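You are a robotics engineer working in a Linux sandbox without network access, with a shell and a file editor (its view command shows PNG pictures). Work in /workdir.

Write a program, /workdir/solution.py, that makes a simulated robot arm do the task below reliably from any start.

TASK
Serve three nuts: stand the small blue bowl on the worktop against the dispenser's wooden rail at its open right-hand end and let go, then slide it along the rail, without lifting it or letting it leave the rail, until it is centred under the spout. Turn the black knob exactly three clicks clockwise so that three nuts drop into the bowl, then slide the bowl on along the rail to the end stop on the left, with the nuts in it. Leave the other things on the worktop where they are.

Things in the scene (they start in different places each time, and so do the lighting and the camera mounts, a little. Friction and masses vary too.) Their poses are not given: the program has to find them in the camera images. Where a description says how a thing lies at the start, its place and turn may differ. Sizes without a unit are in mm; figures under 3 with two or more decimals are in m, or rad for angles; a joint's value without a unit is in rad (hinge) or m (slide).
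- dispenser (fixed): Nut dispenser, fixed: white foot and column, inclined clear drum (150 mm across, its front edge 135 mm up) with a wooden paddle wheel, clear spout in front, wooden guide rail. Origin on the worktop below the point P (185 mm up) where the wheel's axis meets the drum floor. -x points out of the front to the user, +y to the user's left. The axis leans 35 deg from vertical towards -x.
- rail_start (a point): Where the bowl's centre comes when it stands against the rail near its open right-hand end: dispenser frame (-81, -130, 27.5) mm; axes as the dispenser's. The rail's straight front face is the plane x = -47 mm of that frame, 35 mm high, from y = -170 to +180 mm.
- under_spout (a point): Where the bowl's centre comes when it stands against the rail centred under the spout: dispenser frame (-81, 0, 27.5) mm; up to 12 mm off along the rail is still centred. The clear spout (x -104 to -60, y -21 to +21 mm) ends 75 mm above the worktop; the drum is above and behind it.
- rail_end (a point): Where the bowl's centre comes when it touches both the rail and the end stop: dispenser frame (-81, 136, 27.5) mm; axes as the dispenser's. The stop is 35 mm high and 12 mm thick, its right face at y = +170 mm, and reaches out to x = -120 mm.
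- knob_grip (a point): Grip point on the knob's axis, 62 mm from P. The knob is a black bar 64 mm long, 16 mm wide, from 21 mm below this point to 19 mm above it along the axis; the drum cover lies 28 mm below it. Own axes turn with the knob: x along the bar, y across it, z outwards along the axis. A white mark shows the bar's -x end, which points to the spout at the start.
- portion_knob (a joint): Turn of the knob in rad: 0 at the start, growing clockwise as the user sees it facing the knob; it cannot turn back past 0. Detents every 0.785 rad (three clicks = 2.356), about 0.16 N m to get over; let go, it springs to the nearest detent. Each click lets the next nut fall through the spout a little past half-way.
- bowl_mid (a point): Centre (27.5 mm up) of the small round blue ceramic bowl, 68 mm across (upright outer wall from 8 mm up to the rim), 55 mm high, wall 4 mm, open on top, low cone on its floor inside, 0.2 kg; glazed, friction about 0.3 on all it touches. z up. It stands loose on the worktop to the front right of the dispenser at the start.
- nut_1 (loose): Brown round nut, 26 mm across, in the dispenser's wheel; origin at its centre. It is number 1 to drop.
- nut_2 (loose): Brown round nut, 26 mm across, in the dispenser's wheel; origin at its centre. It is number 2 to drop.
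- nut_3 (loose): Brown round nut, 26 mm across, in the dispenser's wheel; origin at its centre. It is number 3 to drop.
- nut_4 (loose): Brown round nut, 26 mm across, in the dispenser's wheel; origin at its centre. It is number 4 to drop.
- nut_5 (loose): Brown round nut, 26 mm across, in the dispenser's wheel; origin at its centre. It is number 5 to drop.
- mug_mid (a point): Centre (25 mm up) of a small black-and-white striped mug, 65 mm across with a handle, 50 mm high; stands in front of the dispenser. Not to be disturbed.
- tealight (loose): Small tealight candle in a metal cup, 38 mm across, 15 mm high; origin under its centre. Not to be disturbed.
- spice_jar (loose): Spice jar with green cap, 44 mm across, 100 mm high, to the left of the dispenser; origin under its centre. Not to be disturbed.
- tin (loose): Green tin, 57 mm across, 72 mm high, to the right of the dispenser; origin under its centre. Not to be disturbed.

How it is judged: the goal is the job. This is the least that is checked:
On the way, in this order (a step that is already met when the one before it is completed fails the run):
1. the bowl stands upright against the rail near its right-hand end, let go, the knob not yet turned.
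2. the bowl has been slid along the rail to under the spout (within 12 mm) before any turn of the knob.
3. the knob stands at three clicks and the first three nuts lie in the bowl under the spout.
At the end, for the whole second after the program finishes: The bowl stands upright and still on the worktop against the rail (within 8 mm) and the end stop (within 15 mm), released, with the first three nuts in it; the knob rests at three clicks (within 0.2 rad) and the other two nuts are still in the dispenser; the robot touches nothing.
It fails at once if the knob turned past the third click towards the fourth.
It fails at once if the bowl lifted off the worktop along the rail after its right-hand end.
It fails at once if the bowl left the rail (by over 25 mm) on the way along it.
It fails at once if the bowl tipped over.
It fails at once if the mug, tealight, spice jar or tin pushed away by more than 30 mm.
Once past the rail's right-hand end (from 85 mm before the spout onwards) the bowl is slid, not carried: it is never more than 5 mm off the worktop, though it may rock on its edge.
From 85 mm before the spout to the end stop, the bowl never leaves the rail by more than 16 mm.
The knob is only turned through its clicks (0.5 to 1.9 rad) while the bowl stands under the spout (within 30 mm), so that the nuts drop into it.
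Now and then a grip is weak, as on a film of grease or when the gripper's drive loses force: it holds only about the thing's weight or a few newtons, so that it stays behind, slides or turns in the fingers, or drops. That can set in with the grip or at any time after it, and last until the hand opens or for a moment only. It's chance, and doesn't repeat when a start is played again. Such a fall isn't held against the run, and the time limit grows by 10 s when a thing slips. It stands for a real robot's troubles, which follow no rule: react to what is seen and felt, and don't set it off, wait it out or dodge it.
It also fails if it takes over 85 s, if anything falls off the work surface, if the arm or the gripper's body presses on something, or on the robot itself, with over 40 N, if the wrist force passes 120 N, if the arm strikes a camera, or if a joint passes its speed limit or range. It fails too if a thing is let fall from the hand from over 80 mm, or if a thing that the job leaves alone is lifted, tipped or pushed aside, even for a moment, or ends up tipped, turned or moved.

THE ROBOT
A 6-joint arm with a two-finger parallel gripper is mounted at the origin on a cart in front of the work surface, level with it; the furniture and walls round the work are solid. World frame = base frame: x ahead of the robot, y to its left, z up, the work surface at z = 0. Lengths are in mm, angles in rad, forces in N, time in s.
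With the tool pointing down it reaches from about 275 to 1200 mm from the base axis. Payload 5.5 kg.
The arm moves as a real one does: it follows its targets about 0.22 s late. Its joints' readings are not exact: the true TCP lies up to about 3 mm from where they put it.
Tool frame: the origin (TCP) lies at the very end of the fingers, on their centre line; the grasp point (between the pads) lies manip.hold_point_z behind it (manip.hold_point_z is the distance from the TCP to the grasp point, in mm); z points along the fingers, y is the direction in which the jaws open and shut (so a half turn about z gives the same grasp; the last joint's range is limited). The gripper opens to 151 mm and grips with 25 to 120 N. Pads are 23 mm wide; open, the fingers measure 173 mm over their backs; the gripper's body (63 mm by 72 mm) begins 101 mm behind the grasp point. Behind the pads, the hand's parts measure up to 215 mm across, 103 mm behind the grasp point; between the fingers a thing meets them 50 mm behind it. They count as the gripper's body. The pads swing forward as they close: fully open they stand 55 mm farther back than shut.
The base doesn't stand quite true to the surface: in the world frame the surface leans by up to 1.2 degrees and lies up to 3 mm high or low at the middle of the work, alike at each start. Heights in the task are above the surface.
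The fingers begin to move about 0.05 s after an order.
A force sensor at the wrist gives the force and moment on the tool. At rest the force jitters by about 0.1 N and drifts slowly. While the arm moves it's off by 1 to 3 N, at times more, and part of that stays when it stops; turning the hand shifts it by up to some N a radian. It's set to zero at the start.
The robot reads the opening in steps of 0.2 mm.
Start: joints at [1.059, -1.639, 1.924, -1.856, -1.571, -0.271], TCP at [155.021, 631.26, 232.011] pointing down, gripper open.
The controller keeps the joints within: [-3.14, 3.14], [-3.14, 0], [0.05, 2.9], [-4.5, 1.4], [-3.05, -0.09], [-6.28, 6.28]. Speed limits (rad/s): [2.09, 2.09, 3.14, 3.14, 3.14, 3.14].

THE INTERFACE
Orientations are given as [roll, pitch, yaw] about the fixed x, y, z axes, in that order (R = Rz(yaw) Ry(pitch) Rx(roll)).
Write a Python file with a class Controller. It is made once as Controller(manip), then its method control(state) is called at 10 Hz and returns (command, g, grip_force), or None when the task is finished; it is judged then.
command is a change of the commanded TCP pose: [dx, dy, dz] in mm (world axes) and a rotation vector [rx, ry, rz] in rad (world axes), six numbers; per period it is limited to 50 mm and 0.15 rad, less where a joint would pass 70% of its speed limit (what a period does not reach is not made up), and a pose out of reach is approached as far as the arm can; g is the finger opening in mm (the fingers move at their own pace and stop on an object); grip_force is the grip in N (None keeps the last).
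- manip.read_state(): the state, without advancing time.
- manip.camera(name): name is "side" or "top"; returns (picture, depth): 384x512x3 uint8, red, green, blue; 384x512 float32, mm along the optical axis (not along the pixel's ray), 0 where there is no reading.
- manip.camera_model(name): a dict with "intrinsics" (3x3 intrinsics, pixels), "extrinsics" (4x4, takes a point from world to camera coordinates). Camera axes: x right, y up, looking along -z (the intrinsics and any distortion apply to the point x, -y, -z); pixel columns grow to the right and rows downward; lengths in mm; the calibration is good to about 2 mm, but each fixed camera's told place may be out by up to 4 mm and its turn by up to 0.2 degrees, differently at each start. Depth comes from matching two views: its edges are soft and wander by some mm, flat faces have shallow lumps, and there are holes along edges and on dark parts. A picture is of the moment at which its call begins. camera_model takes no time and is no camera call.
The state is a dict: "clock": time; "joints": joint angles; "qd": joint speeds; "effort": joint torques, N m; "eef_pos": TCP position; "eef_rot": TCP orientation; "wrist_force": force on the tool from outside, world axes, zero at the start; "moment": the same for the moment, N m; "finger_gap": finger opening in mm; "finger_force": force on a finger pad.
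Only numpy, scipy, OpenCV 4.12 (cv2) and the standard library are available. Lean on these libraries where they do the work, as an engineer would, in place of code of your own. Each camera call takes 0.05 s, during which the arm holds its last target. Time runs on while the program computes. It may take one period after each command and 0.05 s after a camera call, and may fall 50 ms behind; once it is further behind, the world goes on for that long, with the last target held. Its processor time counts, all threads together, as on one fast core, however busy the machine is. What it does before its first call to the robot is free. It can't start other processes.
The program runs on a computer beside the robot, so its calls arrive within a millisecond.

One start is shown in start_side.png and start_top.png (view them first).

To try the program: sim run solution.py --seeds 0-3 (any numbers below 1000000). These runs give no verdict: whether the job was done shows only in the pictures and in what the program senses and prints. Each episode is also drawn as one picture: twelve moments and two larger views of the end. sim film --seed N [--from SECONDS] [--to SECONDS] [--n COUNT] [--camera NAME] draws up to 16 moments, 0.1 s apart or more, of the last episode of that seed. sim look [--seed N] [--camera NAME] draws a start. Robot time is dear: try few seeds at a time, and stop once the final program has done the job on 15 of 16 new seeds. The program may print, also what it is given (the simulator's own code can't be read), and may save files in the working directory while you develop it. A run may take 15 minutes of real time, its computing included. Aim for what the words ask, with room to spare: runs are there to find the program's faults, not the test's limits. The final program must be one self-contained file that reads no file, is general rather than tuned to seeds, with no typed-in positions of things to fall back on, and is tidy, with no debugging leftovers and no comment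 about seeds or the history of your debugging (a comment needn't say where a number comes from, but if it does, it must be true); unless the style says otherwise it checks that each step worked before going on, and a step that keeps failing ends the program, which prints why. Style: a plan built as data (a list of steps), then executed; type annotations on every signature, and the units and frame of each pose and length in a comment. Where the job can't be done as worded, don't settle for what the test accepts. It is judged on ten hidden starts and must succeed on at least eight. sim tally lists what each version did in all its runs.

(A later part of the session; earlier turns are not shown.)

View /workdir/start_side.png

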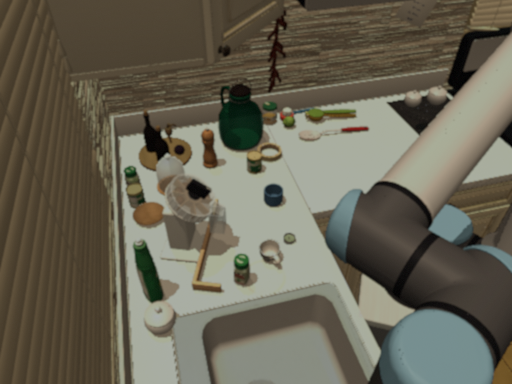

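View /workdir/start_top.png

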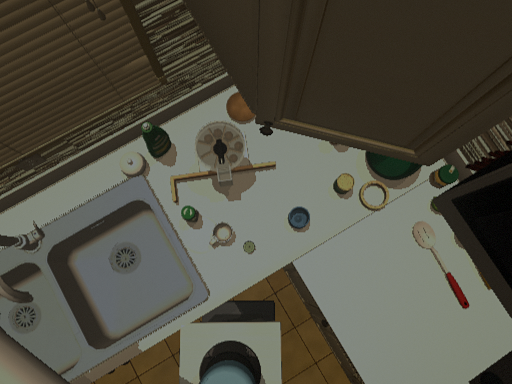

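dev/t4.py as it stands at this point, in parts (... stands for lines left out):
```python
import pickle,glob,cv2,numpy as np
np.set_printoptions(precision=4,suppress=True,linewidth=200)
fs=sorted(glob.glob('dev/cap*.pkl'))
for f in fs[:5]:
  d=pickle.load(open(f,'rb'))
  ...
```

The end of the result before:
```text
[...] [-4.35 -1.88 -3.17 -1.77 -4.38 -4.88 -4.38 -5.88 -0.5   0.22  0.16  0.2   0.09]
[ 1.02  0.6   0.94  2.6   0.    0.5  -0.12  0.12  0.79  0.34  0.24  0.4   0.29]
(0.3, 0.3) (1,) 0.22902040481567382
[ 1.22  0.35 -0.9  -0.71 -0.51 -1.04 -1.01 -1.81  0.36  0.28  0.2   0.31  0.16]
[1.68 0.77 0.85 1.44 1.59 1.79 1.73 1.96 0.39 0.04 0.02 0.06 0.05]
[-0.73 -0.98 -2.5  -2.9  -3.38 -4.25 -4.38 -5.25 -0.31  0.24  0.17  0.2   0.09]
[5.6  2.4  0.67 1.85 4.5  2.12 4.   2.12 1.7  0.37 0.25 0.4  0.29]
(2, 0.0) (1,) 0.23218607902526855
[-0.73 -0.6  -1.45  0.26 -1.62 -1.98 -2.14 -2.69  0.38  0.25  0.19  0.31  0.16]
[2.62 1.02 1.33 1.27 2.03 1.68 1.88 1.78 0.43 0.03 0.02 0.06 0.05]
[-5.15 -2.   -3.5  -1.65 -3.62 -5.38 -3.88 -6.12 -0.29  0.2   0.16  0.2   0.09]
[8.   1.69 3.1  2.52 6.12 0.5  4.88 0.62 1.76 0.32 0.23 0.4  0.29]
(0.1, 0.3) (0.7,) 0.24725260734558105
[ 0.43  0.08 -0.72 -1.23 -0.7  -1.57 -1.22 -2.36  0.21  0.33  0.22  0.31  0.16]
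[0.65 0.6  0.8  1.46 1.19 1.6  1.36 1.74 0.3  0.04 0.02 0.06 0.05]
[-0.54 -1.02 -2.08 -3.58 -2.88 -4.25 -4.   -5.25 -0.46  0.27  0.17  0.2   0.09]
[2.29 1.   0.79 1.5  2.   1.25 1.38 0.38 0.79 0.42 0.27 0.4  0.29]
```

```bash
cd /workdir; cat > solution.py <<'E'
"""Serve three nuts: stand the bowl at the rail, slide it under the spout, turn the knob three
clicks, slide the bowl on to the end stop.

The bowl is gripped only to set it down. It is slid by the shut fingertips, which push it from
the front right, so that the same push also keeps it on the rail.

Lengths are in mm, angles in rad, forces in N and times in s. The dispenser frame has its origin
on the worktop below the wheel, x to the back, y to the left along the rail and z along the
worktop's normal. A hand pose is that of the TCP with the tool's axes.
"""
from __future__ import annotations

from dataclasses import dataclass
from typing import Any, Callable, Generator, Optional, Sequence

import cv2
import numpy as np
from scipy import interpolate, ndimage
from scipy.spatial.transform import Rotation, Slerp

Array = np.ndarray
Command = tuple[Array, float, float]    # change of pose (mm, rad, world), opening (mm), grip (N)
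Motion = Generator[Command, None, Any]  # yields one command per period

# The things.
BOWL_RADIUS, BOWL_HEIGHT = 34.0, 55.0         # mm
RAIL_X, RAIL_HEIGHT = -47.0, 35.0             # mm, dispenser frame: the rail's front face and top
TRACK_X = RAIL_X - BOWL_RADIUS                # mm, dispenser frame: bowl's centre on the rail
START_Y, SPOUT_Y, END_Y = -130.0, 0.0, 136.0  # mm, dispenser frame: the bowl's three stations
DRUM_TILT = np.radians(35)                    # rad, of the knob's axis towards the front
DRUM_TURN = Rotation.from_rotvec([0, -DRUM_TILT, 0])   # the unturned knob's axes, dispenser frame
KNOB_AXIS = DRUM_TURN.apply([0, 0, 1])                 # unit vector outwards, dispenser frame
KNOB_GRIP = np.array([0, 0, 185.0]) + 62 * KNOB_AXIS   # mm, dispenser frame
KNOB_WIDTH = 16.0                             # mm
CLICK, CLICKS = np.pi / 4, 3                  # rad between detents; how many to turn
WORK_AREA = np.array([[250.0, -500.0], [900.0, 400.0]])  # mm, world x and y: the area searched

# The robot.
PERIOD = 0.1                                  # s
GRIP_FORCE = 30.0                             # N
TIP_HALF = np.array([11.5, 11.0])             # mm, tool x and y: half size of the shut fingertips
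FINGER_LINK = 80.0                            # mm, radius on which the pads swing
TCP_TO_WRIST = 399.0                          # mm, along the tool to the fifth joint's axis
ARM_OFFSET, WRIST_LINK = 174.0, 120.0         # mm, wrist to the arm's plane; fourth to fifth joint
SHOULDER_HEIGHT = 181.0                       # mm, world z

# How the job is done.
TRIES = 3                                     # per step
FAST, NEAR, PUSH = 330.0, 130.0, 50.0         # mm/s: in the open, beside things, sliding the bowl
TOUCH_FORCE, KNOCK_FORCE = 2.5, 30.0          # N: a contact that is sought; one that is not
LOW_THINGS = 15.0                             # mm: what is no higher may not show in depth
CARRY_TILT = np.radians(15)                   # rad, of the hand towards the front
BOWL_GRASP_Z = 41.0                           # mm above the bowl's base: the grasp point
BOWL_OPENING, KNOB_OPENING = 88.0, 42.0       # mm
PUSH_ANGLE = np.radians(33)                   # rad, from the rail's line to the line of push
KNOB_DEPTH = 10.0                             # mm, of the TCP beyond the knob's grip point


class StepFailed(Exception):
    """A step did not have its effect; the message says what was seen or felt."""


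# ------------------------------------------------------------------------------------ geometry
@dataclass(frozen=True)
class Pose:
    """A position (mm) and an orientation in a parent frame, which is named where it is used."""
    pos: Array
    rot: Rotation

    def apply(self, points: Array) -> Array:
        """Points (mm) taken from this pose's own frame to the parent frame."""
        return self.rot.apply(points) + self.pos

    def inverse(self) -> Pose:
        return Pose(-self.rot.inv().apply(self.pos), self.rot.inv())

    def __mul__(self, other: Pose) -> Pose:
        return Pose(self.apply(other.pos), self.rot * other.rot)

    def shifted(self, offset: Sequence[float] | Array) -> Pose:
        """This pose moved by offset (mm, parent frame)."""
        return Pose(self.pos + offset, self.rot)

    def backed(self, distance: float) -> Pose:
        """This pose moved by distance (mm) against its own z axis."""
        return self.shifted(self.rot.apply([0, 0, -distance]))


def planar(x: float, y: float, yaw: float) -> Pose:
    """A pose (mm, mm, rad) in the plane z = 0 of its parent frame."""
    return Pose(np.array([x, y, 0.0]), Rotation.from_rotvec([0, 0, yaw]))


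def box(xs: Sequence[float], ys: Sequence[float], zs: Sequence[float]) -> Array:
    """All points with the given coordinates (mm): with two of each, a box's corners."""
    return np.stack(np.meshgrid(xs, ys, zs), axis=-1).reshape(-1, 3).astype(float)


def circle(radius: float, z: float) -> Array:
    """Points (mm) on a circle about the z axis."""
    angles = np.linspace(0, 2 * np.pi, 40, endpoint=False)
    return np.column_stack([radius * np.cos(angles), radius * np.sin(angles), np.full(40, z)])


def in_work_area(points: Array) -> Array:
    """Which points (mm, world frame) lie over the work area."""
    return ((points[..., :2] > WORK_AREA[0]) & (points[..., :2] < WORK_AREA[1])).all(axis=-1)


# A shape is a list of convex parts, each given by its corners (mm).
RAIL_SHAPE = [box((RAIL_X, RAIL_X + 12), (-170, 182), (0, RAIL_HEIGHT)),      # dispenser frame
              box((-120, RAIL_X + 12), (170, 182), (0, RAIL_HEIGHT))]
BOWL_SHAPE = [np.vstack([circle(BOWL_RADIUS - 4, 0), circle(BOWL_RADIUS, 8),  # from its base
                         circle(BOWL_RADIUS, BOWL_HEIGHT)])]
KNOB_SHAPE = [box((-32, 32), (-8, 8), (-21, 19)),                             # knob's own frame
              np.vstack([circle(18, -28), circle(18, -21)])]
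TIP_SHAPE = [box((-11.5, 11.5), (-11, 11), (-45, 0))]                         # tool frame

# Points (mm, dispenser frame) on the spout, the drum and the rail, to keep the hand away from.
DISPENSER_POINTS = np.vstack([
    box((-104, -82, -60), np.linspace(-21, 21, 5), np.arange(75, 181, 7)),
    *(DRUM_TURN.apply(circle(78, z)) + KNOB_GRIP for z in (-66, -46, -26)),
    box((RAIL_X,), np.arange(-170, 171, 10), (RAIL_HEIGHT,))])


def placed(shape: list[Array], pose: Pose) -> list[Array]:
    """The shape taken to the parent frame of pose."""
    return [pose.apply(part) for part in shape]


def knob_shape(angle: float) -> list[Array]:
    """The knob (mm, dispenser frame) turned clockwise by angle."""
    return placed(KNOB_SHAPE, Pose(KNOB_GRIP, DRUM_TURN * Rotation.from_rotvec([0, 0, -angle])))


# ---------------------------------------------------------------------------------- hand poses
def hand(pos: Sequence[float] | Array, tilt: float, lean: float = 0.0, yaw: float = 0.0) -> Pose:
    """A hand pose (mm, dispenser frame): pointing down with the jaws along the rail, then the
    wrist leant to the right, tilted to the front, and all turned about the vertical."""
    return Pose(np.array(pos, float), Rotation.from_euler("xyz", [np.pi + lean, -tilt, yaw]))


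def set_back(opening: float) -> float:
    """How far (mm) the fingertips stand behind the TCP at this opening (mm)."""
    return FINGER_LINK - float(np.sqrt(FINGER_LINK ** 2 - (opening / 2) ** 2))


def lookout(bowl_y: float) -> Pose:
    """A hand pose (dispenser frame) that leaves a bowl at bowl_y (mm) on the rail in view."""
    return hand((-150, bowl_y - 50, 112), CARRY_TILT)


def pusher(bowl_y: float, tilt: float, lean: float) -> Pose:
    """The hand pose (dispenser frame) at which a corner of the shut fingertips touches a bowl
    standing on the rail at bowl_y (mm)."""
    pose = hand((0, 0, 0), tilt, lean)
    corners = pose.apply(box((-1, 1), (-1, 1), (0,)) * [*TIP_HALF, 0])
    push = np.array([np.sin(PUSH_ANGLE), np.cos(PUSH_ANGLE), 0])
    pos = [TRACK_X, bowl_y, 0] - BOWL_RADIUS * push - corners[np.argmax(corners @ push)]
    return pose.shifted((pos[0], pos[1], LOW_THINGS + 6 - corners[:, 2].min()))


def knob_grasp(angle: float) -> Pose:
    """The hand pose (dispenser frame) that holds the knob when turned clockwise by angle."""
    return hand(KNOB_GRIP - KNOB_DEPTH * KNOB_AXIS, DRUM_TILT) * planar(0, 0, angle)


def hand_room(pose: Pose, opening: float, points: Array) -> float:
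    """The gap (mm) between the hand, at pose and opening, and points (mm) in the same frame."""
    half, back = opening / 2, set_back(opening)
    boxes = np.array([  # mm, tool frame, lower and upper corners, for the side y > 0
        [(-12.5, half, -back - 54), (12.5, half + 14, -back)],           # fingertip
        [(-22.5, half, -back - 95), (22.5, half + 34, -back - 54)],      # lower end of the links
        [(-22.5, 0, -150), (22.5, half / 2 + 34, -back - 80)],           # upper end of the links
        [(-31.5, 0, -260), (31.5, 38, -119)]])                           # body
    local = pose.inverse().apply(points)
    local[:, 1] = np.abs(local[:, 1])
    outside = np.maximum(boxes[:, :1] - local, local - boxes[:, 1:])
    gaps = np.linalg.norm(np.maximum(outside, 0), axis=2) + np.minimum(outside.max(axis=2), 0)
    return float(gaps.min())


def arm_room(pose: Pose) -> float:
    """About how much nearer (mm) the wrist may come to the base with the hand at pose (world
    frame), before the arm folds on to its shoulder or loses its sideways reach."""
    wrist = pose.backed(TCP_TO_WRIST).pos
    radius = max(np.hypot(*wrist[:2]), ARM_OFFSET)
    heading = np.arctan2(wrist[1], wrist[0]) - np.arcsin(ARM_OFFSET / radius)
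    sideways = np.array([-np.sin(heading), np.cos(heading), 0])
    link = np.cross(sideways, pose.rot.apply([0, 0, 1]))
    forearm_end = wrist - ARM_OFFSET * sideways + WRIST_LINK * link / np.linalg.norm(link)
    return float(min(np.linalg.norm(forearm_end - [0, 0, SHOULDER_HEIGHT]) - 163, radius - 200))


def plan_push(from_y: float, to_y: float, frame: Pose, obstacles: Array) -> list[Pose]:
    """Hand poses (dispenser frame) that push the bowl from from_y to to_y (mm), tilted and leant
    on the way so as to leave the most room to obstacles (mm, same frame) and for the arm.
    frame is the dispenser's world pose."""
    stations = np.linspace(from_y, to_y, max(2, int(abs(to_y - from_y) / 12) + 2))
    tilts, leans = np.radians(np.arange(5, 36, 5)), np.radians(np.arange(0, 25, 8))
    points = obstacles[(obstacles[:, 0] > -280) & (obstacles[:, 0] < -55)]
    costs = np.empty((len(stations), len(tilts), len(leans)))
    for i, j, k in np.ndindex(costs.shape):
        pose = pusher(stations[i], tilts[j], leans[k])
        costs[i, j, k] = (np.exp(-hand_room(pose, 0, points) / 5)
                          + np.exp(-arm_room(frame * pose) / 12)
                          + 0.02 * abs(tilts[j] - 0.4) + 0.03 * leans[k])
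    # The cheapest sequence whose tilt and lean change by at most one notch between stations.
    for i in range(len(stations) - 2, -1, -1):
        costs[i] += ndimage.minimum_filter(costs[i + 1], size=3, mode="nearest")
    notches, allowed, angles = np.indices(costs.shape[1:]), True, []
    for cost in costs:
        j, k = np.unravel_index(np.where(allowed, cost, np.inf).argmin(), cost.shape)
        allowed = (abs(notches[0] - j) <= 1) & (abs(notches[1] - k) <= 1)
        angles.append((tilts[j], leans[k]))
    smooth = ndimage.gaussian_filter1d(angles, 0.8, axis=0, mode="nearest")
    path = [pusher(y, tilt, lean) for y, (tilt, lean) in zip(stations, smooth)]
    rooms = (min(hand_room(pose, 0, points) for pose in path),
             min(arm_room(frame * pose) for pose in path))
    print("  room along the push: hand {:.0f} mm, arm {:.0f} mm".format(*rooms))
    if min(rooms) < 0:
        raise StepFailed("no room for the hand along the rail")
    return path


# -------------------------------------------------------------------------------------- seeing
def sample(image: Array, pixels: Array) -> Array:
    """The image's values at a table of (column, row) positions."""
    return cv2.remap(image.astype(np.float32), pixels.astype(np.float32), None, cv2.INTER_LINEAR)


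class Camera:
    """A fixed camera and its last picture. It measures everything against the dispenser as it
    sees it itself, so that the error in its told pose drops out."""

    def __init__(self, manip: Any, name: str) -> None:
        self.manip, self.name = manip, name
        model = manip.camera_model(name)
        self.intrinsics = np.asarray(model["intrinsics"], float)
        extrinsics = np.diag([1.0, -1, -1, 1]) @ np.asarray(model["extrinsics"], float)
        self.from_world = Pose(extrinsics[:3, 3], Rotation.from_matrix(extrinsics[:3, :3]))
        self.shoot()
        self.worktop, self.white = self.find_worktop()   # world pose; the worktop's colour
        self.dispenser = self.worktop                    # world pose, set by find_dispenser
        self.backdrop = self.darkness()                  # without the hand in the way

    def shoot(self) -> None:
        """Take a picture and keep it as linear light, in which blur does not shift edges."""
        picture, self.depth = self.manip.camera(self.name)
        self.colour = ((np.arange(256, dtype=np.float32) / 255) ** 2.2)[picture]

    def cloud(self, frame: Pose) -> Array:
        """Each pixel's point (mm) in frame (a world pose); NaN where there is no reading."""
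        rows, cols = np.indices(self.depth.shape)
        rays = np.dstack([cols, rows, np.ones_like(cols)]) @ np.linalg.inv(self.intrinsics).T
        points = rays * np.where(self.depth > 0, self.depth, np.nan)[..., None]
        to_frame = (self.from_world * frame).inverse()
        return points @ to_frame.rot.as_matrix().T + to_frame.pos

    def project(self, frame: Pose, points: Array) -> Array:
        """The (column, row) of points (mm) given in frame (a world pose)."""
        seen = (self.from_world * frame).apply(points) @ self.intrinsics.T
        return seen[:, :2] / seen[:, 2:]

    def tint(self, channel: int, against: int) -> Array:
        """One colour channel against another, per pixel; about 0 on the worktop, lit or shaded."""
        first, second = (self.colour[..., i] / self.white[i] + 0.02 for i in (channel, against))
        return np.log(first / second) / 2.2

    def warmth(self) -> Array:
        """Per pixel: positive on wood and nuts, negative on the bowl."""
        return self.tint(0, 2)

    def darkness(self) -> Array:
        """Per pixel: about 1 on black and 0 on the lit worktop."""
        return 1 - np.minimum((self.colour / self.white).mean(axis=2), 1.2)

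    def find_worktop(self) -> tuple[Pose, Array]:
        """The worktop's plane as a world pose, and its colour."""
        points = self.cloud(planar(0, 0, 0))[::2, ::2].reshape(-1, 3)
        inside = in_work_area(points)
        points, colours = points[inside], self.colour[::2, ::2].reshape(-1, 3)[inside]
        terms = np.column_stack([points[:, :2], np.ones(len(points))])
        plane = np.zeros(3)
        for band in (25, 12, 8, 5, 5):   # mm
            flat = np.abs(terms @ plane - points[:, 2]) < band
            if flat.sum() < 500:
                raise StepFailed(f"the {self.name} camera does not see the worktop")
            plane = np.linalg.lstsq(terms[flat], points[flat, 2], rcond=None)[0]
        pose = Pose(np.array([0, 0, plane[2]]), Rotation.from_rotvec([plane[1], -plane[0], 0]))
        return pose, np.median(colours[flat], axis=0)

    def outline(self, shape: list[Array]) -> tuple[Array, Array]:
        """Points (mm, dispenser frame) along the silhouette of shape (same frame), and the
        silhouette's outward normals (pixels) there."""
        corners = [self.project(self.dispenser, part).astype(np.float32) for part in shape]
        orders = [cv2.convexHull(pixels, returnPoints=False)[:, 0] for pixels in corners]
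        hulls = [pixels[order] for pixels, order in zip(corners, orders)]
        points, normals = [], []
        for part, order, hull in zip(shape, orders, hulls):
            edges = (np.roll(hull, -1, axis=0) - hull).astype(float)
            lengths = np.linalg.norm(edges, axis=1)
            knots = np.concatenate([[0], np.cumsum(lengths)])
            along = np.arange(0, knots[-1], 0.7)
            line = interpolate.make_interp_spline(knots, part[[*order, order[0]]], k=1)(along)
            free = [all(other is hull or cv2.pointPolygonTest(other, pixel, True) < -0.5
                        for other in hulls)
                    for pixel in self.project(self.dispenser, line).tolist()]
            tangents = (edges / lengths[:, None])[np.searchsorted(knots, along, "right") - 1]
            points.append(line[free])
            normals.append(tangents[free] @ [[0, -1], [1, 0]])
        return np.vstack(points), np.vstack(normals)

    def guess_dispenser(self) -> Pose:
        """The dispenser's rough world pose: something drum-high with a wooden rail before it."""
        points, warmth = self.cloud(self.worktop), cv2.blur(self.warmth(), (3, 3))
        high = in_work_area(points) & (points[..., 2] > 165) & (points[..., 2] < 290)
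        labels, count = ndimage.label(ndimage.binary_opening(high, iterations=2))
        if count == 0:
            raise StepFailed("no dispenser in sight")
        rail = np.vstack([box((RAIL_X + 6,), np.r_[-165:-70:8, 70:180:8], (25,)),
                          box(np.r_[-115:-45:8], (176,), (25,))])   # mm, dispenser frame
        cover_x = (KNOB_GRIP - 28 * KNOB_AXIS)[0]                   # mm, dispenser frame
        centres = [points[labels == label].mean(axis=0) for label in range(1, count + 1)]
        guesses = [self.worktop * planar(x, y, yaw) * planar(back - cover_x, 0, 0)
                   for x, y, _ in centres for yaw in np.arange(-0.8, 0.8, 0.03)
                   for back in (-6, 0, 6)]
        scores = sample(warmth, np.array([self.project(guess, rail) for guess in guesses]))
        return guesses[scores.mean(axis=1).argmax()]

    def find_dispenser(self, guess: Pose) -> None:
        """Fit the rail and the knob, starting from guess (a world pose)."""
        near = self.worktop.inverse() * guess
        self.dispenser = self.worktop * planar(*near.pos[:2], near.rot.as_rotvec()[2])
        move, contrast = fit([Cue(self, self.warmth(), RAIL_SHAPE, 0.5),
                              Cue(self, self.darkness(), knob_shape(0))], (18, 18, 0, 0.04))
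        if contrast < 0.1:
            raise StepFailed(f"the {self.name} camera cannot make out the rail and the knob")
        self.dispenser = self.dispenser * planar(move[0], move[1], move[3])

    def blue_things(self) -> list[Array]:
        """The places (mm, dispenser frame, on the worktop) of low blue things."""
        points = self.cloud(self.dispenser)
        blue = (self.warmth() < -0.15) & (self.tint(2, 1) > 0)
        blue &= in_work_area(self.cloud(self.worktop)) & (np.abs(points[..., 2] - 30) < 50)
        blue = ndimage.binary_opening(ndimage.binary_closing(blue), iterations=2)
        labels, count = ndimage.label(blue)
        return [np.nanmedian(points[labels == label], axis=0) * [1, 1, 0]
                for label in range(1, count + 1)]

    def obstacles(self, bowl: Array) -> Array:
        """Points (mm, dispenser frame) on all that stands round the dispenser, but for the bowl
        (mm, same frame). Depth makes thin walls too low, so each counts as at least mug-high."""
        points = self.cloud(self.dispenser)
        x, y, z = np.moveaxis(points, -1, 0)
        keep = (z > LOW_THINGS) & (z < 300) & (np.abs(y + 100) < 400) & (np.abs(x + 150) < 300)
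        keep &= np.hypot(x - bowl[0], y - bowl[1]) > BOWL_RADIUS + 14
        keep &= ~((x > -122) & (np.abs(y) < 42) | (x > -95) & (np.abs(y) < 110))   # spout, drum
        keep &= ~((x > -62) & (np.abs(y) < 195) | (x > -135) & (np.abs(y - 176) < 20))   # rail
        tops = points[ndimage.binary_opening(keep, np.ones((2, 2)))]
        tops[:, 2] = np.maximum(tops[:, 2], 50)
        columns = np.vstack([tops, tops * [1, 1, 0.6]])
        return np.vstack([np.unique(np.round(columns / 5), axis=0) * 5, DISPENSER_POINTS])


@dataclass(frozen=True)
class Cue:
    """A shape that should outline what is high in an image from a camera."""
    camera: Camera
    image: Array
    shape: list[Array]    # mm, dispenser frame
    inset: float = 0.0    # pixels by which a tint's edge lies inside the true one

    def contrast(self, moves: Array) -> Array:
        """How much higher the image is just inside the outline than just outside: a row for
        each small move (x, y, z in mm and yaw, dispenser frame), a column per outline point."""
        frame, project = self.camera.dispenser, self.camera.project
        points, normals = self.camera.outline(self.shape)
        pixels = project(frame, points)
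        slopes = [project(frame, points + step) - pixels
                  for step in (*np.eye(3), np.cross([0, 0, 0.01], points))]
        moved = pixels - self.inset * normals + np.tensordot(moves * [1, 1, 1, 100], slopes, 1)
        return sample(self.image, moved - normals) - sample(self.image, moved + normals)


def fit(cues: list[Cue], reach: Sequence[float]) -> tuple[Array, float]:
    """The move (x, y, z in mm and yaw, dispenser frame) within about reach that suits the cues
    best, and the mean contrast across their outlines there."""
    best, span = np.zeros(4), np.array(reach, float)
    for _ in range(3):
        axes = [np.unique(np.linspace(-half, half, 13)) for half in span]
        moves = best + np.stack(np.meshgrid(*axes), axis=-1).reshape(-1, 4)
        scores = np.hstack([cue.contrast(moves) for cue in cues]).mean(axis=1)
        best, span = moves[scores.argmax()], span / 4
    return best, float(scores.max())


# -------------------------------------------------------------------------------------- moving
class Arm:
    """Motions of the arm and the fingers. Poses and forces are in the dispenser frame."""

    def __init__(self, state: dict[str, Any]) -> None:
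        self.state = state
        self.frame = planar(0, 0, 0)         # the dispenser's world pose
        self.target = self.world_pose()      # the commanded TCP pose, world frame
        self.opening = float(state["finger_gap"])   # mm, commanded

    def world_pose(self) -> Pose:
        """The measured TCP pose (mm, world frame)."""
        return Pose(np.array(self.state["eef_pos"], float),
                    Rotation.from_euler("xyz", self.state["eef_rot"]))

    def pose(self) -> Pose:
        """The measured TCP pose (mm, dispenser frame)."""
        return self.frame.inverse() * self.world_pose()

    def aim(self) -> Pose:
        """The commanded TCP pose (mm, dispenser frame)."""
        return self.frame.inverse() * self.target

    def force(self) -> Array:
        """The force on the tool (N, dispenser frame)."""
        return self.frame.rot.inv().apply(self.state["wrist_force"])

    def gap(self) -> float:
        """The measured opening (mm)."""
        return float(self.state["finger_gap"])

    def send(self, pose: Pose) -> Command:
        """The command that makes pose (dispenser frame) the target."""
        old, self.target = self.target, self.frame * pose
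        turn = (self.target.rot * old.rot.inv()).as_rotvec()
        return np.concatenate([self.target.pos - old.pos, turn]), self.opening, GRIP_FORCE

    def hold(self, periods: int) -> Motion:
        for _ in range(periods):
            yield self.send(self.aim())

    def alike(self, pose: Pose, reference: Pose) -> Pose:
        """Pose or its half turn about the tool's axis, whichever is nearer to reference."""
        return min((pose, pose * planar(0, 0, np.pi)),
                   key=lambda option: (option.rot * reference.rot.inv()).magnitude())

    def follow(self, path: list[Pose], speed: float,
               watch: Optional[Callable[[], None]] = None) -> Motion:
        """Move the target through path (dispenser frame) at up to speed (mm/s), easing in and
        out. watch is called each period and may raise StepFailed, as does a knock."""
        poses = [self.aim()]
        for pose in path:
            poses.append(self.alike(pose, poses[-1]))
        spans = [max(np.linalg.norm(b.pos - a.pos) / speed,
                     (b.rot * a.rot.inv()).magnitude() / 0.7, 1e-3)
                 for a, b in zip(poses, poses[1:])]
        knots = np.concatenate([[0], np.cumsum(spans)])   # s
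        line = interpolate.make_interp_spline(knots, [pose.pos for pose in poses], k=1)
        turn = Slerp(knots, Rotation.concatenate([pose.rot for pose in poses]))
        paces = np.convolve(np.ones(int(np.ceil(knots[-1] / PERIOD))), np.ones(3))
        rest = np.linalg.norm(self.force())
        for time in np.minimum(np.cumsum(paces) / paces.sum() * knots[-1], knots[-1]):
            yield self.send(Pose(line(time), turn(time)))
            if np.linalg.norm(self.force()) > rest + KNOCK_FORCE:
                yield self.send(self.pose().shifted(self.force() / np.linalg.norm(self.force())))
                raise StepFailed("the hand ran into something")
            if watch:
                watch()

    def move(self, path: list[Pose], speed: float,
             watch: Optional[Callable[[], None]] = None) -> Motion:
        """Follow path (dispenser frame) and come to rest at its end."""
        for _ in range(TRIES):
            yield from self.follow(path, speed, watch)
            for _ in range(10):
                error = self.aim().inverse() * self.pose()
                if np.linalg.norm(error.pos) < 0.8 and error.rot.magnitude() < 0.005:
                    return
                yield from self.hold(1)
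            # The controller drops what a period does not reach: go on from where the arm is.
            self.target, path = self.world_pose(), path[-1:]
        raise StepFailed("the arm does not reach its target")

    def touch(self, direction: Sequence[float], reach: float, speed: float) -> Motion:
        """Creep along direction (dispenser frame) at speed (mm/s) until something resists, then
        ease off. Returns whether that happened within reach (mm)."""
        along, rest = np.array(direction, float), self.force()
        for _ in range(int(reach / (speed * PERIOD))):
            yield self.send(self.aim().shifted(along * speed * PERIOD))
            if (rest - self.force()) @ along > TOUCH_FORCE:
                break
        else:
            return False
        yield self.send(self.aim().shifted(along * ((self.pose().pos - self.aim().pos) @ along)))
        for _ in range(6):
            pressure = (rest - self.force()) @ along
            if pressure < 2 * TOUCH_FORCE:
                break
            yield self.send(self.aim().shifted(-along * 0.005 * pressure))
        return True

    def jaws(self, opening: float) -> Motion:
        """Order an opening (mm) and wait until the fingers stand still."""
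        self.opening = opening
        yield from self.hold(1)
        for _ in range(20):
            before = self.gap()
            yield from self.hold(1)
            if abs(self.gap() - before) < 0.3:
                return


# ------------------------------------------------------------------------------------- the job
class Job:
    """The actions that the plan is made of, and what they know of the scene."""

    def __init__(self, manip: Any, arm: Arm) -> None:
        self.manip, self.arm = manip, arm
        self.cameras: list[Camera] = []     # top, side
        self.bowl = np.zeros(3)             # mm, dispenser frame: its base, as last seen
        self.obstacles = DISPENSER_POINTS   # mm, dispenser frame
        self.grasp = planar(0, 0, 0)        # the hand's pose on the bowl, from the bowl's base
        self.clicks = 0                     # where the knob was last seen to stand

    def look(self) -> None:
        for camera in self.cameras:
            camera.shoot()

    def find_bowl(self, expected: Optional[Array] = None) -> None:
        """Find the bowl in the last pictures. It may be half hidden at the expected place (mm,
        dispenser frame), so that place is tried as well as all that is plainly blue."""
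        blue = [np.maximum(-camera.warmth(), 0) for camera in self.cameras]
        found = []
        for place in self.cameras[0].blue_things() + ([] if expected is None else [expected]):
            shape = placed(BOWL_SHAPE, planar(place[0], place[1], 0))
            move, contrast = fit([Cue(camera, image, shape, 0.8) for camera, image
                                  in zip(self.cameras, blue)], (16, 16, 0, 0))
            found.append((contrast, place + move[:3]))
        contrast, place = max(found, key=lambda entry: entry[0], default=(0.0, self.bowl))
        if contrast < 0.05:
            raise StepFailed("no bowl in sight")
        self.bowl = place
        print(f"  bowl at x {place[0]:.1f}, y {place[1]:.1f} mm (contrast {contrast:.2f})")

    def check_bowl(self, y: float, tolerance: float) -> Motion:
        """Look whether the bowl stands against the rail within tolerance (mm) of y (mm)."""
        yield from self.arm.move([self.arm.aim().backed(65), lookout(y)], NEAR)
        self.look()
        self.find_bowl(np.array([TRACK_X, y, 0]))
        if abs(self.bowl[0] - TRACK_X) > 4.5:
            raise StepFailed("the bowl is not against the rail")
        if abs(self.bowl[1] - y) > tolerance:
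            raise StepFailed(f"the bowl stands {self.bowl[1] - y:+.0f} mm off along the rail")

    def survey(self) -> Motion:
        """Find the dispenser, the bowl and the obstacles while the arm is out of the way."""
        yield from self.arm.hold(1)
        self.cameras = top, side = [Camera(self.manip, name) for name in ("top", "side")]
        top.find_dispenser(top.guess_dispenser())
        side.find_dispenser(top.dispenser)
        turns = Rotation.concatenate([top.dispenser.rot, side.dispenser.rot])
        self.arm.frame = Pose((top.dispenser.pos + side.dispenser.pos) / 2, turns.mean([2, 1]))
        print(f"  dispenser at {self.arm.frame.pos.round()} mm in the world frame")
        self.find_bowl()
        self.obstacles = top.obstacles(self.bowl)

    def calibrate(self, places: Sequence[Sequence[float]]) -> Motion:
        """Show both cameras the shut fingertips at one of places (mm, dispenser frame), and
        shift the arm's dispenser frame so that the arm and the cameras agree."""
        self.arm.opening = 0.0
        for place in places:
            yield from self.arm.move([hand(place, 0.15, 0.7)], FAST)
            self.look()
            tips = placed(TIP_SHAPE, self.arm.pose())
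            cues = [Cue(camera, np.maximum(camera.darkness() - camera.backdrop, 0), tips)
                    for camera in self.cameras]
            move, _ = fit(cues, (10, 10, 10, 0))
            contrast = min(cue.contrast(move[None]).mean() for cue in cues)
            print(f"  fingertips seen {move[:3].round(1)} mm off (contrast {contrast:.2f})")
            if contrast > 0.2:
                self.arm.frame = self.arm.frame * Pose(-move[:3], Rotation.identity())
                return
        raise StepFailed("the cameras cannot make out the fingertips")

    def grip_bowl(self) -> Motion:
        """Grip the bowl from above, with the jaws turned as little as the neighbours allow."""
        beyond = self.manip.hold_point_z + set_back(2 * BOWL_RADIUS)   # mm, grasp point to TCP
        grasps = {yaw: hand((0, 0, BOWL_GRASP_Z), CARRY_TILT, yaw=yaw).backed(-beyond)
                  for yaw in np.linspace(-1.2, 1.2, 13)}
        yaw = max(grasps, key=lambda yaw: min(20, hand_room(
            grasps[yaw].shifted(self.bowl), BOWL_OPENING, self.obstacles)) - 5 * abs(yaw))
        self.grasp = grasps[0.0 if abs(yaw) < 1e-6 and 0.0 in grasps else yaw]
        grasp = self.grasp.shifted(self.bowl)
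        self.grasp = planar(0, 0, -yaw) * self.grasp
        clear = hand((min(self.bowl[0] - 15, -165), self.bowl[1] + 20, 105), CARRY_TILT)
        self.arm.opening = BOWL_OPENING
        yield from self.arm.move([clear, grasp.backed(60)], FAST)
        yield from self.arm.move([grasp], NEAR)
        yield from self.arm.jaws(0)
        self.check_grip()

    def check_grip(self) -> None:
        if abs(self.arm.gap() - 2 * BOWL_RADIUS) > 5:
            raise StepFailed(f"the bowl is not in the fingers (opening {self.arm.gap():.0f} mm)")

    def carry_height(self, route: Array) -> float:
        """How high (mm) the bowl must be carried along route (mm, dispenser frame)."""
        way = np.vstack([np.linspace(a, b, 20) for a, b in zip(route, route[1:])])
        loose = self.obstacles[:-len(DISPENSER_POINTS)]
        near = np.linalg.norm(loose[:, None, :2] - way[:, :2], axis=2).min(axis=1)
        return float(loose[near < BOWL_RADIUS + 8, 2].max(initial=LOW_THINGS)) + 9

    def stand_bowl(self, y: float) -> Motion:
        """Set the bowl down before the rail at y (mm), nudge it against the rail and let go."""
        arm = self.arm
        before = np.array([TRACK_X - 6, y, 0])   # mm, dispenser frame
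        route = np.array([self.bowl, [min(self.bowl[0], TRACK_X - 12), self.bowl[1], 0], before])
        up = np.array([0, 0, self.carry_height(route)])
        lifted = arm.aim().shifted(up)
        yield from arm.move([lifted], NEAR, self.check_grip)
        yield from arm.move([lifted.shifted(route[1] - route[0]), self.grasp.shifted(before + up)],
                            NEAR, self.check_grip)
        yield from self.set_down()
        touched = yield from arm.touch((1, 0, 0), 13, 7)
        print(f"  rail {'felt' if touched else 'not felt'}")
        yield from arm.jaws(BOWL_OPENING)
        yield from self.check_bowl(y, 10)

    def set_down(self) -> Motion:
        """Lower the held bowl until the worktop bears it."""
        drop = self.arm.aim().pos[2] - self.grasp.pos[2] - 2   # mm, to just above the worktop
        yield from self.arm.move([self.arm.aim().shifted((0, 0, -max(drop, 0)))], PUSH)
        yield from self.arm.touch((0, 0, -1), 5, 6)

    def let_go_and_look(self) -> Motion:
        """Free the bowl, take the arm aside and find the bowl anew."""
        arm = self.arm
        if arm.opening == 0 and abs(arm.gap() - 2 * BOWL_RADIUS) < 5:
            yield from self.set_down()
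        if arm.aim().pos[2] < 100:
            yield from arm.jaws(BOWL_OPENING)
            yield from arm.move([arm.aim().backed(100 - arm.aim().pos[2])], NEAR)
        clear = hand((-180, arm.aim().pos[1], 125), CARRY_TILT)
        yield from arm.move([clear, hand((-180, 180, 150), 0)], FAST)
        self.look()
        self.find_bowl()

    def slide_bowl(self, y: float, to_stop: bool) -> Motion:
        """Push the bowl along the rail to y (mm); to_stop says that the end stop is felt there."""
        arm = self.arm
        if abs(self.bowl[0] - TRACK_X) > 15 or self.bowl[1] > y + 6:
            raise StepFailed("the bowl stands where a push from the right cannot bring it in")
        start, end = self.bowl[1] - 12, y - 5 * to_stop   # mm, where the pushed bowl would be
        path = plan_push(start, end, arm.frame, self.obstacles)
        arm.opening = 0.0
        yield from arm.follow([lookout(self.bowl[1])], FAST)
        yield from arm.move([path[0].backed(60)], NEAR)
        yield from arm.move([path[0]], NEAR)
        yield from arm.move(path[1:], PUSH)
        if to_stop:
            touched = yield from arm.touch((0, 1, 0), 12, 3.5)
            print(f"  end stop {'felt' if touched else 'not felt'}")
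        yield from arm.move([arm.aim().shifted((-2, -7, 0))], PUSH)
        yield from self.check_bowl(y, 6)

    def back_off_and_look(self) -> Motion:
        """Draw the fingertips back from the rail and find the bowl anew."""
        aim = self.arm.aim()
        if aim.pos[2] < 100:
            away = aim.shifted((-4, -4, 0))
            yield from self.arm.move([away, away.backed(65), lookout(aim.pos[1] + 40)], NEAR)
        self.look()
        self.find_bowl(self.bowl)

    def turn_knob(self, clicks: int) -> Motion:
        """Turn the knob from where it stands to the given click, let go and look at it."""
        arm = self.arm
        front = hand((-135, -10, 240), 0.35)   # dispenser frame, clear of the spout and the drum
        if self.clicks < clicks:
            grasp = knob_grasp(self.clicks * CLICK)
            arm.opening = KNOB_OPENING
            yield from arm.move([front, grasp.backed(45)], NEAR)
            yield from arm.move([grasp], NEAR)
            yield from self.twist(clicks - self.clicks)
            yield from arm.jaws(KNOB_OPENING)
            yield from arm.move([arm.aim().backed(45)], NEAR)
        arm.opening = 0.0
        yield from arm.move([front], NEAR)
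        self.look()
        contrasts = [fit([Cue(camera, camera.darkness(), knob_shape(click * CLICK))
                          for camera in self.cameras], (2, 2, 0, 0))[1] for click in range(4)]
        self.clicks = int(np.argmax(contrasts))
        print(f"  knob at click {self.clicks} (contrasts {np.round(contrasts, 2)})")
        if self.clicks != clicks:
            raise StepFailed(f"the knob stands at click {self.clicks}")

    def twist(self, clicks: int) -> Motion:
        """Close on the knob and turn it by clicks, resting at each, while giving way to forces
        so that the hand finds the knob's axis. Stops early if the bar prises the jaws apart."""
        arm = self.arm
        start, rest = arm.aim(), arm.force()
        ease = (1 - np.cos(np.linspace(0, np.pi, 14)[1:])) / 2
        closing = [(opening, 0.0) for opening in (28, 24, 21, 18, 15, 12, 0, 0, 0)]   # mm, rad
        turning = [(0, (click + part) * CLICK) for click in range(clicks) for part in (*ease, 1)]
        pos, prised = start.pos, 0
        for arm.opening, angle in closing + turning + turning[-1:] * 3:
            pos = pos + np.clip(0.005 * (arm.force() - rest), -0.4, 0.4)
            yield arm.send(Pose(pos, start.rot) * planar(0, 0, angle))
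            prised = prised + 1 if angle > 0 and abs(arm.gap() - KNOB_WIDTH) > 5 else 0
            if prised == 2:
                print(f"  the knob slips in the fingers (opening {arm.gap():.0f} mm)")
                return

    def count_nuts(self, nuts: int) -> Motion:
        """Look into the bowl from above: each nut covers a part of a ring on its floor."""
        yield from self.arm.hold(1)
        top = self.cameras[0]
        top.shoot()
        ring = top.project(top.dispenser, circle(16, 20) + self.bowl)
        covered = float((sample(top.warmth(), ring[None]) > 0).mean())
        print(f"  nuts cover {covered:.0%} of the ring")


@dataclass(frozen=True)
class Step:
    """One entry of the plan. After a failure recover runs, if there is one, and the plan goes
    on from `back` steps before this one."""
    name: str
    action: Callable[..., Motion]
    args: tuple[Any, ...] = ()
    recover: Optional[Callable[[Job], Motion]] = None
    back: int = 0


# Places and stations are in mm in the dispenser frame.
PLAN = [
    Step("survey the worktop", Job.survey),
    Step("calibrate the hand", Job.calibrate, ([(-170, 100, 145), (-200, 20, 145)],)),
    Step("grip the bowl", Job.grip_bowl, (), Job.let_go_and_look),
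    Step("stand the bowl against the rail", Job.stand_bowl, (START_Y,), Job.let_go_and_look, 1),
    Step("slide the bowl under the spout", Job.slide_bowl, (SPOUT_Y, False), Job.back_off_and_look),
    Step("turn the knob", Job.turn_knob, (CLICKS,)),
    Step("slide the bowl to the end stop", Job.slide_bowl, (END_Y, True), Job.back_off_and_look),
    Step("count the nuts", Job.count_nuts, (CLICKS,)),
]


def execute(plan: list[Step], job: Job) -> Motion:
    """Carry out the plan; a step that fails TRIES times ends it."""
    failures, index = [0] * len(plan), 0
    while index < len(plan):
        step = plan[index]
        print(f"{job.arm.state['clock']:.1f} s: {step.name}")
        try:
            yield from step.action(job, *step.args)
            index += 1
            continue
        except StepFailed as failure:
            print(f"  failed: {failure}")
            failures[index] += 1
            if failures[index] == TRIES:
                print(f"Stopped: could not {step.name} in {TRIES} tries: {failure}")
                return
        try:
            if step.recover:
                yield from step.recover(job)
        except StepFailed as failure:
            print(f"Stopped: could not get ready to {step.name} again: {failure}")
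            return
        index -= step.back
    print(f"{job.arm.state['clock']:.1f} s: done")


class Controller:
    def __init__(self, manip: Any) -> None:
        self.arm = Arm(manip.read_state())
        self.motion = execute(PLAN, Job(manip, self.arm))

    def control(self, state: dict[str, Any]) -> Optional[Command]:
        self.arm.state = state
        return next(self.motion, None)
E
python3 - <<'E'
s=open('/workdir/solution.py').read()
old=s[s.index("        grasps = {yaw: hand("):s.index("        clear = hand((min(self.bowl[0] - 15")]
s=s.replace(old,'''        self.grasp = hand((0, 0, BOWL_GRASP_Z), CARRY_TILT).backed(-beyond)
        grasps = {yaw: planar(*self.bowl[:2], yaw) * self.grasp
                  for yaw in np.linspace(-1.2, 1.2, 13)}
        grasp = grasps[max(grasps, key=lambda yaw: min(
            hand_room(grasps[yaw], BOWL_OPENING, self.obstacles), 20) - 5 * abs(yaw))]
''')
open('/workdir/solution.py','w').write(s)
E
cat > dev/mock.py <<'E'
import sys,pickle,glob,io,contextlib,time
sys.path.insert(0,'/workdir')
import numpy as np, kin, solution as S
from scipy.spatial.transform import Rotation as R
from v import cloud
np.set_printoptions(precision=2,suppress=True,linewidth=200)
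fs=sorted(glob.glob('dev/cap*.pkl'))
d=pickle.load(open(fs[2],'rb'))
CUP=np.vstack([cloud(d[c][0][1],d[c+'_m'])[d[c][0][1]>0] for c in ('side',)]);CUP=CUP[(CUP[:,2]>555)&(CUP[:,2]<900)&((CUP[:,0]>480)|(CUP[:,1]<-400))&(CUP[:,0]<800)&(CUP[:,1]<100)&(CUP[:,1]>-700)]
CUP=np.unique(np.round(CUP/12),axis=0)*12
from scipy.spatial import cKDTree
t=cKDTree(CUP);CUP=CUP[[len(x)>8 for x in t.query_ball_point(CUP,25)]];TREE=cKDTree(CUP)
class M:
    hold_point_z=18.
    def __init__(s,d): s.d=d;s.q=kin.Q0.copy();T=kin.tcp(s.q);s.p=T[:3,3].copy();s.r=R.from_matrix(T[:3,:3]);s.gap=151;s.t=0;s.pf=s.p.copy();s.rf=s.r
    def camera(s,n): return s.d[n][0]
    def camera_model(s,n): return s.d[n+'_m']
    def read_state(s): return dict(clock=s.t,eef_pos=s.pf,eef_rot=s.rf.as_euler('xyz'),wrist_force=np.zeros(3),finger_gap=s.gap)
def run(f,frame=None,jar=None,verbose=False):
    m=M(pickle.load(open(f,'rb')));arm=S.Arm(m.read_state());job=S.Job(m,arm);rows=[]
    fb=S.Job.find_bowl
    def find(e=None):
        if e is None: fb(job)
        else: job.bowl=e
    job.find_bowl=find
    def cal(j,places):
        if frame is not None:
            w=arm.frame.apply(job.bowl);arm.frame=S.planar(*frame)
            b=arm.frame.inverse().apply(w);job.bowl=np.array([min(b[0],-100),min(b[1],-90),0]);job.obstacles=S.DISPENSER_POINTS
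        if jar is not None: job.obstacles=np.vstack([S.circle(24,z)+[*jar,0] for z in (60,100)]+[job.obstacles])
        arm.opening=0;yield from arm.move([S.hand(places[0],.15,.7)],S.FAST)
    def knob(j,c):
        try: yield from job.turn_knob(c)
        except S.StepFailed: pass
    out=io.StringIO()
    for i,st in enumerate(S.PLAN[:-1]):
        act={1:cal,5:knob}.get(i,st.action);w=[0,1e9,1e9,1e9,0]
        with contextlib.redirect_stdout(out):
          try:
            for c,g,_ in act(job,*st.args):
                m.p=m.p+c[:3];m.r=R.from_rotvec(c[3:])*m.r;m.t+=.1
                m.pf=m.pf+.5*(m.p-m.pf);m.rf=R.from_rotvec(.5*(m.r*m.rf.inv()).as_rotvec())*m.rf
                q,cost=kin.ik(m.p,m.r.as_matrix(),m.q);v=np.max(abs(q-m.q)/.1/[2.09,2.09,3.14,3.14,3.14,3.14]);m.q=q
                stop=68 if i in(2,3) and m.gap>=68 and arm.aim().pos[2]<90 else 16 if i==5 and m.gap>=16 and np.linalg.norm(arm.aim().pos-S.KNOB_GRIP)<20 else 0
                m.gap=max(m.gap+np.clip(g-m.gap,-16,16),stop);arm.state=m.read_state()
                cp=kin.caps(q);cup=min((TREE.query(np.linspace(a,b,15))[0].min()-r) for a,b,r in cp.values())
                w=[max(w[0],v+100*(cost>1e-3)),min(w[1],kin.selfclear(q)[0]),min(w[2],cup),min(w[3],S.hand_room(arm.pose(),m.gap,job.obstacles)) if i else 99,max(w[4],q[2])]
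          except S.StepFailed as e: print('room FAIL',e)
        rows.append([m.t]+w)
    r=np.array(rows)[1:]
    print(arm.frame.pos.round(),'T %.0f'%m.t,'v',r[:,1],'self',r[:,2].round(),'cup',r[:,3].round(),'hand',r[:,4].round(),'q3 %.2f'%r[:,5].max(),[l[21:] for l in out.getvalue().split('\n') if 'room' in l],flush=True)
if __name__=='__main__':
    from multiprocessing import Pool
    jobs=[(f,) for f in fs]+[(fs[i],fr) for i,fr in enumerate([(510,-130,-.15),(545,-60,-.15),(520,-170,.15),(680,-170,.15),(680,-170,-.15),(690,0,.15)])]+[(fs[0],None,(-178,128)),(fs[0],None,(-165,90)),(fs[12],None,(-178,128))]
    with Pool(4) as p: p.starmap(run,jobs,1)
E
OMP_NUM_THREADS=1 OPENBLAS_NUM_THREADS=1 python3 dev/mock.py
```

```text
[614. -31.   3.] T 45 v [0.55 0.25 0.16 0.45 0.3  0.44] self [86. 86. 88. 85. 88. 44.] cup [182. 180. 150. 183. 168. 179.] hand [49. 41. 13. 22. 28. 12.] q3 2.81 [': hand 22 mm, arm 80 mm', ': hand 12 mm, arm 35 mm']
[666. -49.   2.] T 45 v [0.5  0.23 0.14 0.38 0.3  0.4 ] self [85. 85. 88. 85. 88. 53.] cup [144. 140. 113. 141. 126. 132.] hand [49. 46. 13. 22. 28. 16.] q3 2.80 [': hand 22 mm, arm 103 mm', ': hand 16 mm, arm 44 mm']
[610. -13.   1.] T 45 v [0.57 0.25 0.15 0.43 0.3  0.42] self [86. 86. 88. 85. 87. 38.] cup [177. 175. 147. 174. 173. 183.] hand [49. 47. 13. 22. 28.  8.] q3 2.82 [': hand 22 mm, arm 97 mm', ': hand 9 mm, arm 30 mm']
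[645.   0.   4.] T 45 v [0.53 0.26 0.14 0.4  0.3  0.39] self [86. 86. 88. 85. 88. 66.] cup [151. 145. 122. 147. 153. 155.] hand [49. 46. 13. 22. 28. 11.] q3 2.78 [': hand 22 mm, arm 105 mm', ': hand 11 mm, arm 55 mm']
[621. -52.   3.] T 45 v [0.54 0.26 0.15 0.43 0.3  0.43] self [86. 86. 88. 85. 88. 53.] cup [178. 175. 146. 180. 157. 169.] hand [49. 46. 13. 22. 28. 13.] q3 2.80 [': hand 22 mm, arm 82 mm', ': hand 13 mm, arm 43 mm']
[ 579. -172.   -7.] T 45 v [0.68 0.28 0.12 0.26 0.3  0.27] self [87. 87. 88. 86. 86. 56.] cup [127. 108.  87.  87. 167. 157.] hand [49. 46. 13. 22. 28. 13.] q3 2.79 [': hand 22 mm, arm 173 mm', ': hand 14 mm, arm 48 mm']
[588. -27.   2.] T 46 v [0.57 0.41 0.17 0.47 0.3  0.47] self [86. 86. 88. 85. 87. 39.] cup [200. 162. 169. 204. 189. 203.] hand [49. 46. 13. 21. 28.  9.] q3 2.82 [': hand 21 mm, arm 81 mm', ': hand 9 mm, arm 33 mm']
[630.  -1.   2.] T 45 v [0.52 0.22 0.18 0.42 0.3  0.41] self [86. 86. 88. 85. 88. 56.] cup [166. 168. 136. 164. 165. 170.] hand [49. 48. 13. 22. 28. 13.] q3 2.79 [': hand 22 mm, arm 89 mm', ': hand 13 mm, arm 47 mm']
[584. -76.   2.] T 45 v [0.6  0.45 0.16 0.46 0.3  0.45] self [86. 86. 88. 85. 87. 37.] cup [199. 183. 169. 198. 181. 198.] hand [49. 40. 13. 22. 28.  9.] q3 2.82 [': hand 22 mm, arm 88 mm', ': hand 9 mm, arm 32 mm']
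[603. -75.   9.] T 46 v [0.61 0.25 0.18 0.4  0.3  0.39] self [86. 86. 88. 85. 87. 41.] cup [166. 167. 141. 166. 162. 178.] hand [49. 48. 13. 22. 28. 11.] q3 2.82 [': hand 22 mm, arm 105 mm', ': hand 11 mm, arm 33 mm']
[ 617. -170.   -2.] T 46 v [0.64 0.26 0.15 0.25 0.3  0.25] self [87. 87. 88. 85. 86. 64.] cup [118. 112.  74.  74. 139. 141.] hand [49. 49. 13. 22. 28. 14.] q3 2.78 [': hand 22 mm, arm 196 mm', ': hand 15 mm, arm 53 mm']
[678. -36.   4.] T 47 v [0.49 0.28 0.17 0.37 0.3  0.41] self [85. 85. 88. 85. 88. 63.] cup [136. 138. 106. 132. 121. 123.] hand [49. 49. 13. 22. 28. 17.] q3 2.78 [': hand 22 mm, arm 108 mm', ': hand 17 mm, arm 54 mm']
[ 526. -114.    2.] T 45 v [0.72 0.32 0.17 0.49 0.3  0.54] self [59. 87. 88. 83. 86. 32.] cup [224. 218. 197. 197. 224. 227.] hand [49. 43. 13. 22. 28.  5.] q3 2.82 [': hand 22 mm, arm 81 mm', ': hand 6 mm, arm 31 mm']
[667. -82.   1.] T 46 v [0.54 0.26 0.13 0.36 0.3  0.38] self [86. 86. 88. 85. 88. 56.] cup [138. 133. 105. 130. 115. 123.] hand [49. 47. 13. 22. 28. 16.] q3 2.79 [': hand 22 mm, arm 130 mm', ': hand 17 mm, arm 47 mm']
[ 551. -126.    3.] T 45 v [0.73 0.27 0.13 0.29 0.3  0.45] self [87. 87. 88. 86. 86. 50.] cup [149. 138. 110. 110. 198. 183.] hand [49. 46. 13. 22. 28. 13.] q3 2.79 [': hand 22 mm, arm 139 mm', ': hand 14 mm, arm 47 mm']
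[610. -90.  -4.] T 45 v [0.62 0.25 0.15 0.38 0.3  0.37] self [86. 86. 88. 85. 87. 43.] cup [163. 163. 139. 157. 161. 175.] hand [49. 47. 13. 22. 28. 11.] q3 2.82 [': hand 22 mm, arm 110 mm', ': hand 11 mm, arm 33 mm']
[604. -64.   5.] T 45 v [0.6  0.3  0.19 0.4  0.3  0.4 ] self [86. 86. 88. 85. 87. 39.] cup [171. 170. 144. 171. 165. 180.] hand [49. 20. 13. 22. 28. 10.] q3 2.82 [': hand 22 mm, arm 99 mm', ': hand 10 mm, arm 31 mm']
[657. -21.  -5.] T 46 v [0.56 0.26 0.14 0.32 0.3  0.31] self [86. 86. 88. 85. 87. 76.] cup [119. 119.  95. 103. 127. 131.] hand [49. 48. 13. 22. 28. 13.] q3 2.76 [': hand 22 mm, arm 154 mm', ': hand 13 mm, arm 65 mm']
[642. -23.   6.] T 45 v [0.53 0.26 0.15 0.41 0.3  0.4 ] self [86. 86. 88. 85. 88. 69.] cup [158. 154. 126. 155. 148. 156.] hand [49. 47. 13. 22. 28. 13.] q3 2.77 [': hand 22 mm, arm 97 mm', ': hand 13 mm, arm 59 mm']
[585. -45.   7.] T 45 v [0.67 0.29 0.14 0.37 0.3  0.45] self [87. 87. 88. 85. 86. 49.] cup [165. 148. 143. 163. 177. 193.] hand [49. 46. 13. 22. 28.  9.] q3 2.80 [': hand 22 mm, arm 107 mm', ': hand 10 mm, arm 43 mm']
[ 520. -170.    0.] T 45 v [0.78 0.26 0.23 0.29 0.3  0.32] self [64. 88. 88. 86. 86. 49.] cup [133. 124.  88.  88. 188. 161.] hand [49. 11.  9. 22. 28. 13.] q3 2.79 [': hand 22 mm, arm 154 mm', ': hand 14 mm, arm 46 mm']
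[ 510. -130.    0.] T 45 v [0.76 0.27 0.23 0.49 0.3  0.56] self [44. 85. 88. 79. 86. 30.] cup [220. 220. 196. 196. 236. 262.] hand [49. 11.  9. 22. 28.  5.] q3 2.81 [': hand 22 mm, arm 79 mm', ': hand 6 mm, arm 35 mm']
[545. -60.   0.] T 45 v [0.62 0.25 0.24 0.56 0.3  0.57] self [86. 86. 88. 62. 87. 26.] cup [238. 218. 205. 239. 214. 235.] hand [49. 17. 13. 21. 28.  7.] q3 2.83 [': hand 21 mm, arm 64 mm', ': hand 7 mm, arm 26 mm']
[ 680. -170.    0.] T 45 v [0.56 0.26 0.1  0.24 0.3  0.23] self [87. 87. 88. 85. 86. 85.] cup [75. 65. 52. 52. 74. 74.] hand [49. 47. 13. 22. 28. 17.] q3 2.71 [': hand 22 mm, arm 254 mm', ': hand 18 mm, arm 96 mm']
[645.   0.   4.] T 33 v [0.53 0.26 0.14 0.4  0.3  0.  ] self [8.6e+01 8.6e+01 8.8e+01 8.5e+01 8.8e+01 1.0e+09] cup [1.51e+02 1.45e+02 1.22e+02 1.47e+02 1.53e+02 1.00e+09] hand [3.5e+01 2.6e+01 1.3e+01 2.2e+01 2.8e+01 1.0e+09] q3 2.69 [': hand 22 mm, arm 105 mm', ': hand -5 mm, arm 55 mm', ' the hand along the rail']
[ 680. -170.    0.] T 45 v [0.57 0.24 0.12 0.32 0.3  0.37] self [86. 86. 88. 85. 88. 85.] cup [110. 109.  83. 100.  96. 100.] hand [49. 48. 13. 22. 28. 17.] q3 2.74 [': hand 22 mm, arm 183 mm', ': hand 18 mm, arm 78 mm']
[690.   0.   0.] T 46 v [0.52 0.22 0.13 0.31 0.3  0.34] self [86. 86. 88. 85. 87. 75.] cup [89. 89. 67. 74. 92. 92.] hand [49. 49. 13. 22. 28. 17.] q3 2.76 [': hand 22 mm, arm 185 mm', ': hand 18 mm, arm 65 mm']
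[645.   0.   4.] T 45 v [0.53 0.26 0.14 0.4  0.3  0.39] self [86. 86. 88. 85. 88. 66.] cup [151. 145. 122. 147. 153. 155.] hand [36. 39. 13. 22. 28.  4.] q3 2.78 [': hand 22 mm, arm 105 mm', ': hand 9 mm, arm 55 mm']
[ 526. -114.    2.] T 45 v [0.72 0.32 0.17 0.49 0.3  0.61] self [59. 87. 88. 83. 86. 28.] cup [224. 218. 197. 197. 224. 249.] hand [36. 38. 13. 22. 28.  1.] q3 2.82 [': hand 22 mm, arm 81 mm', ': hand 6 mm, arm 28 mm']
```

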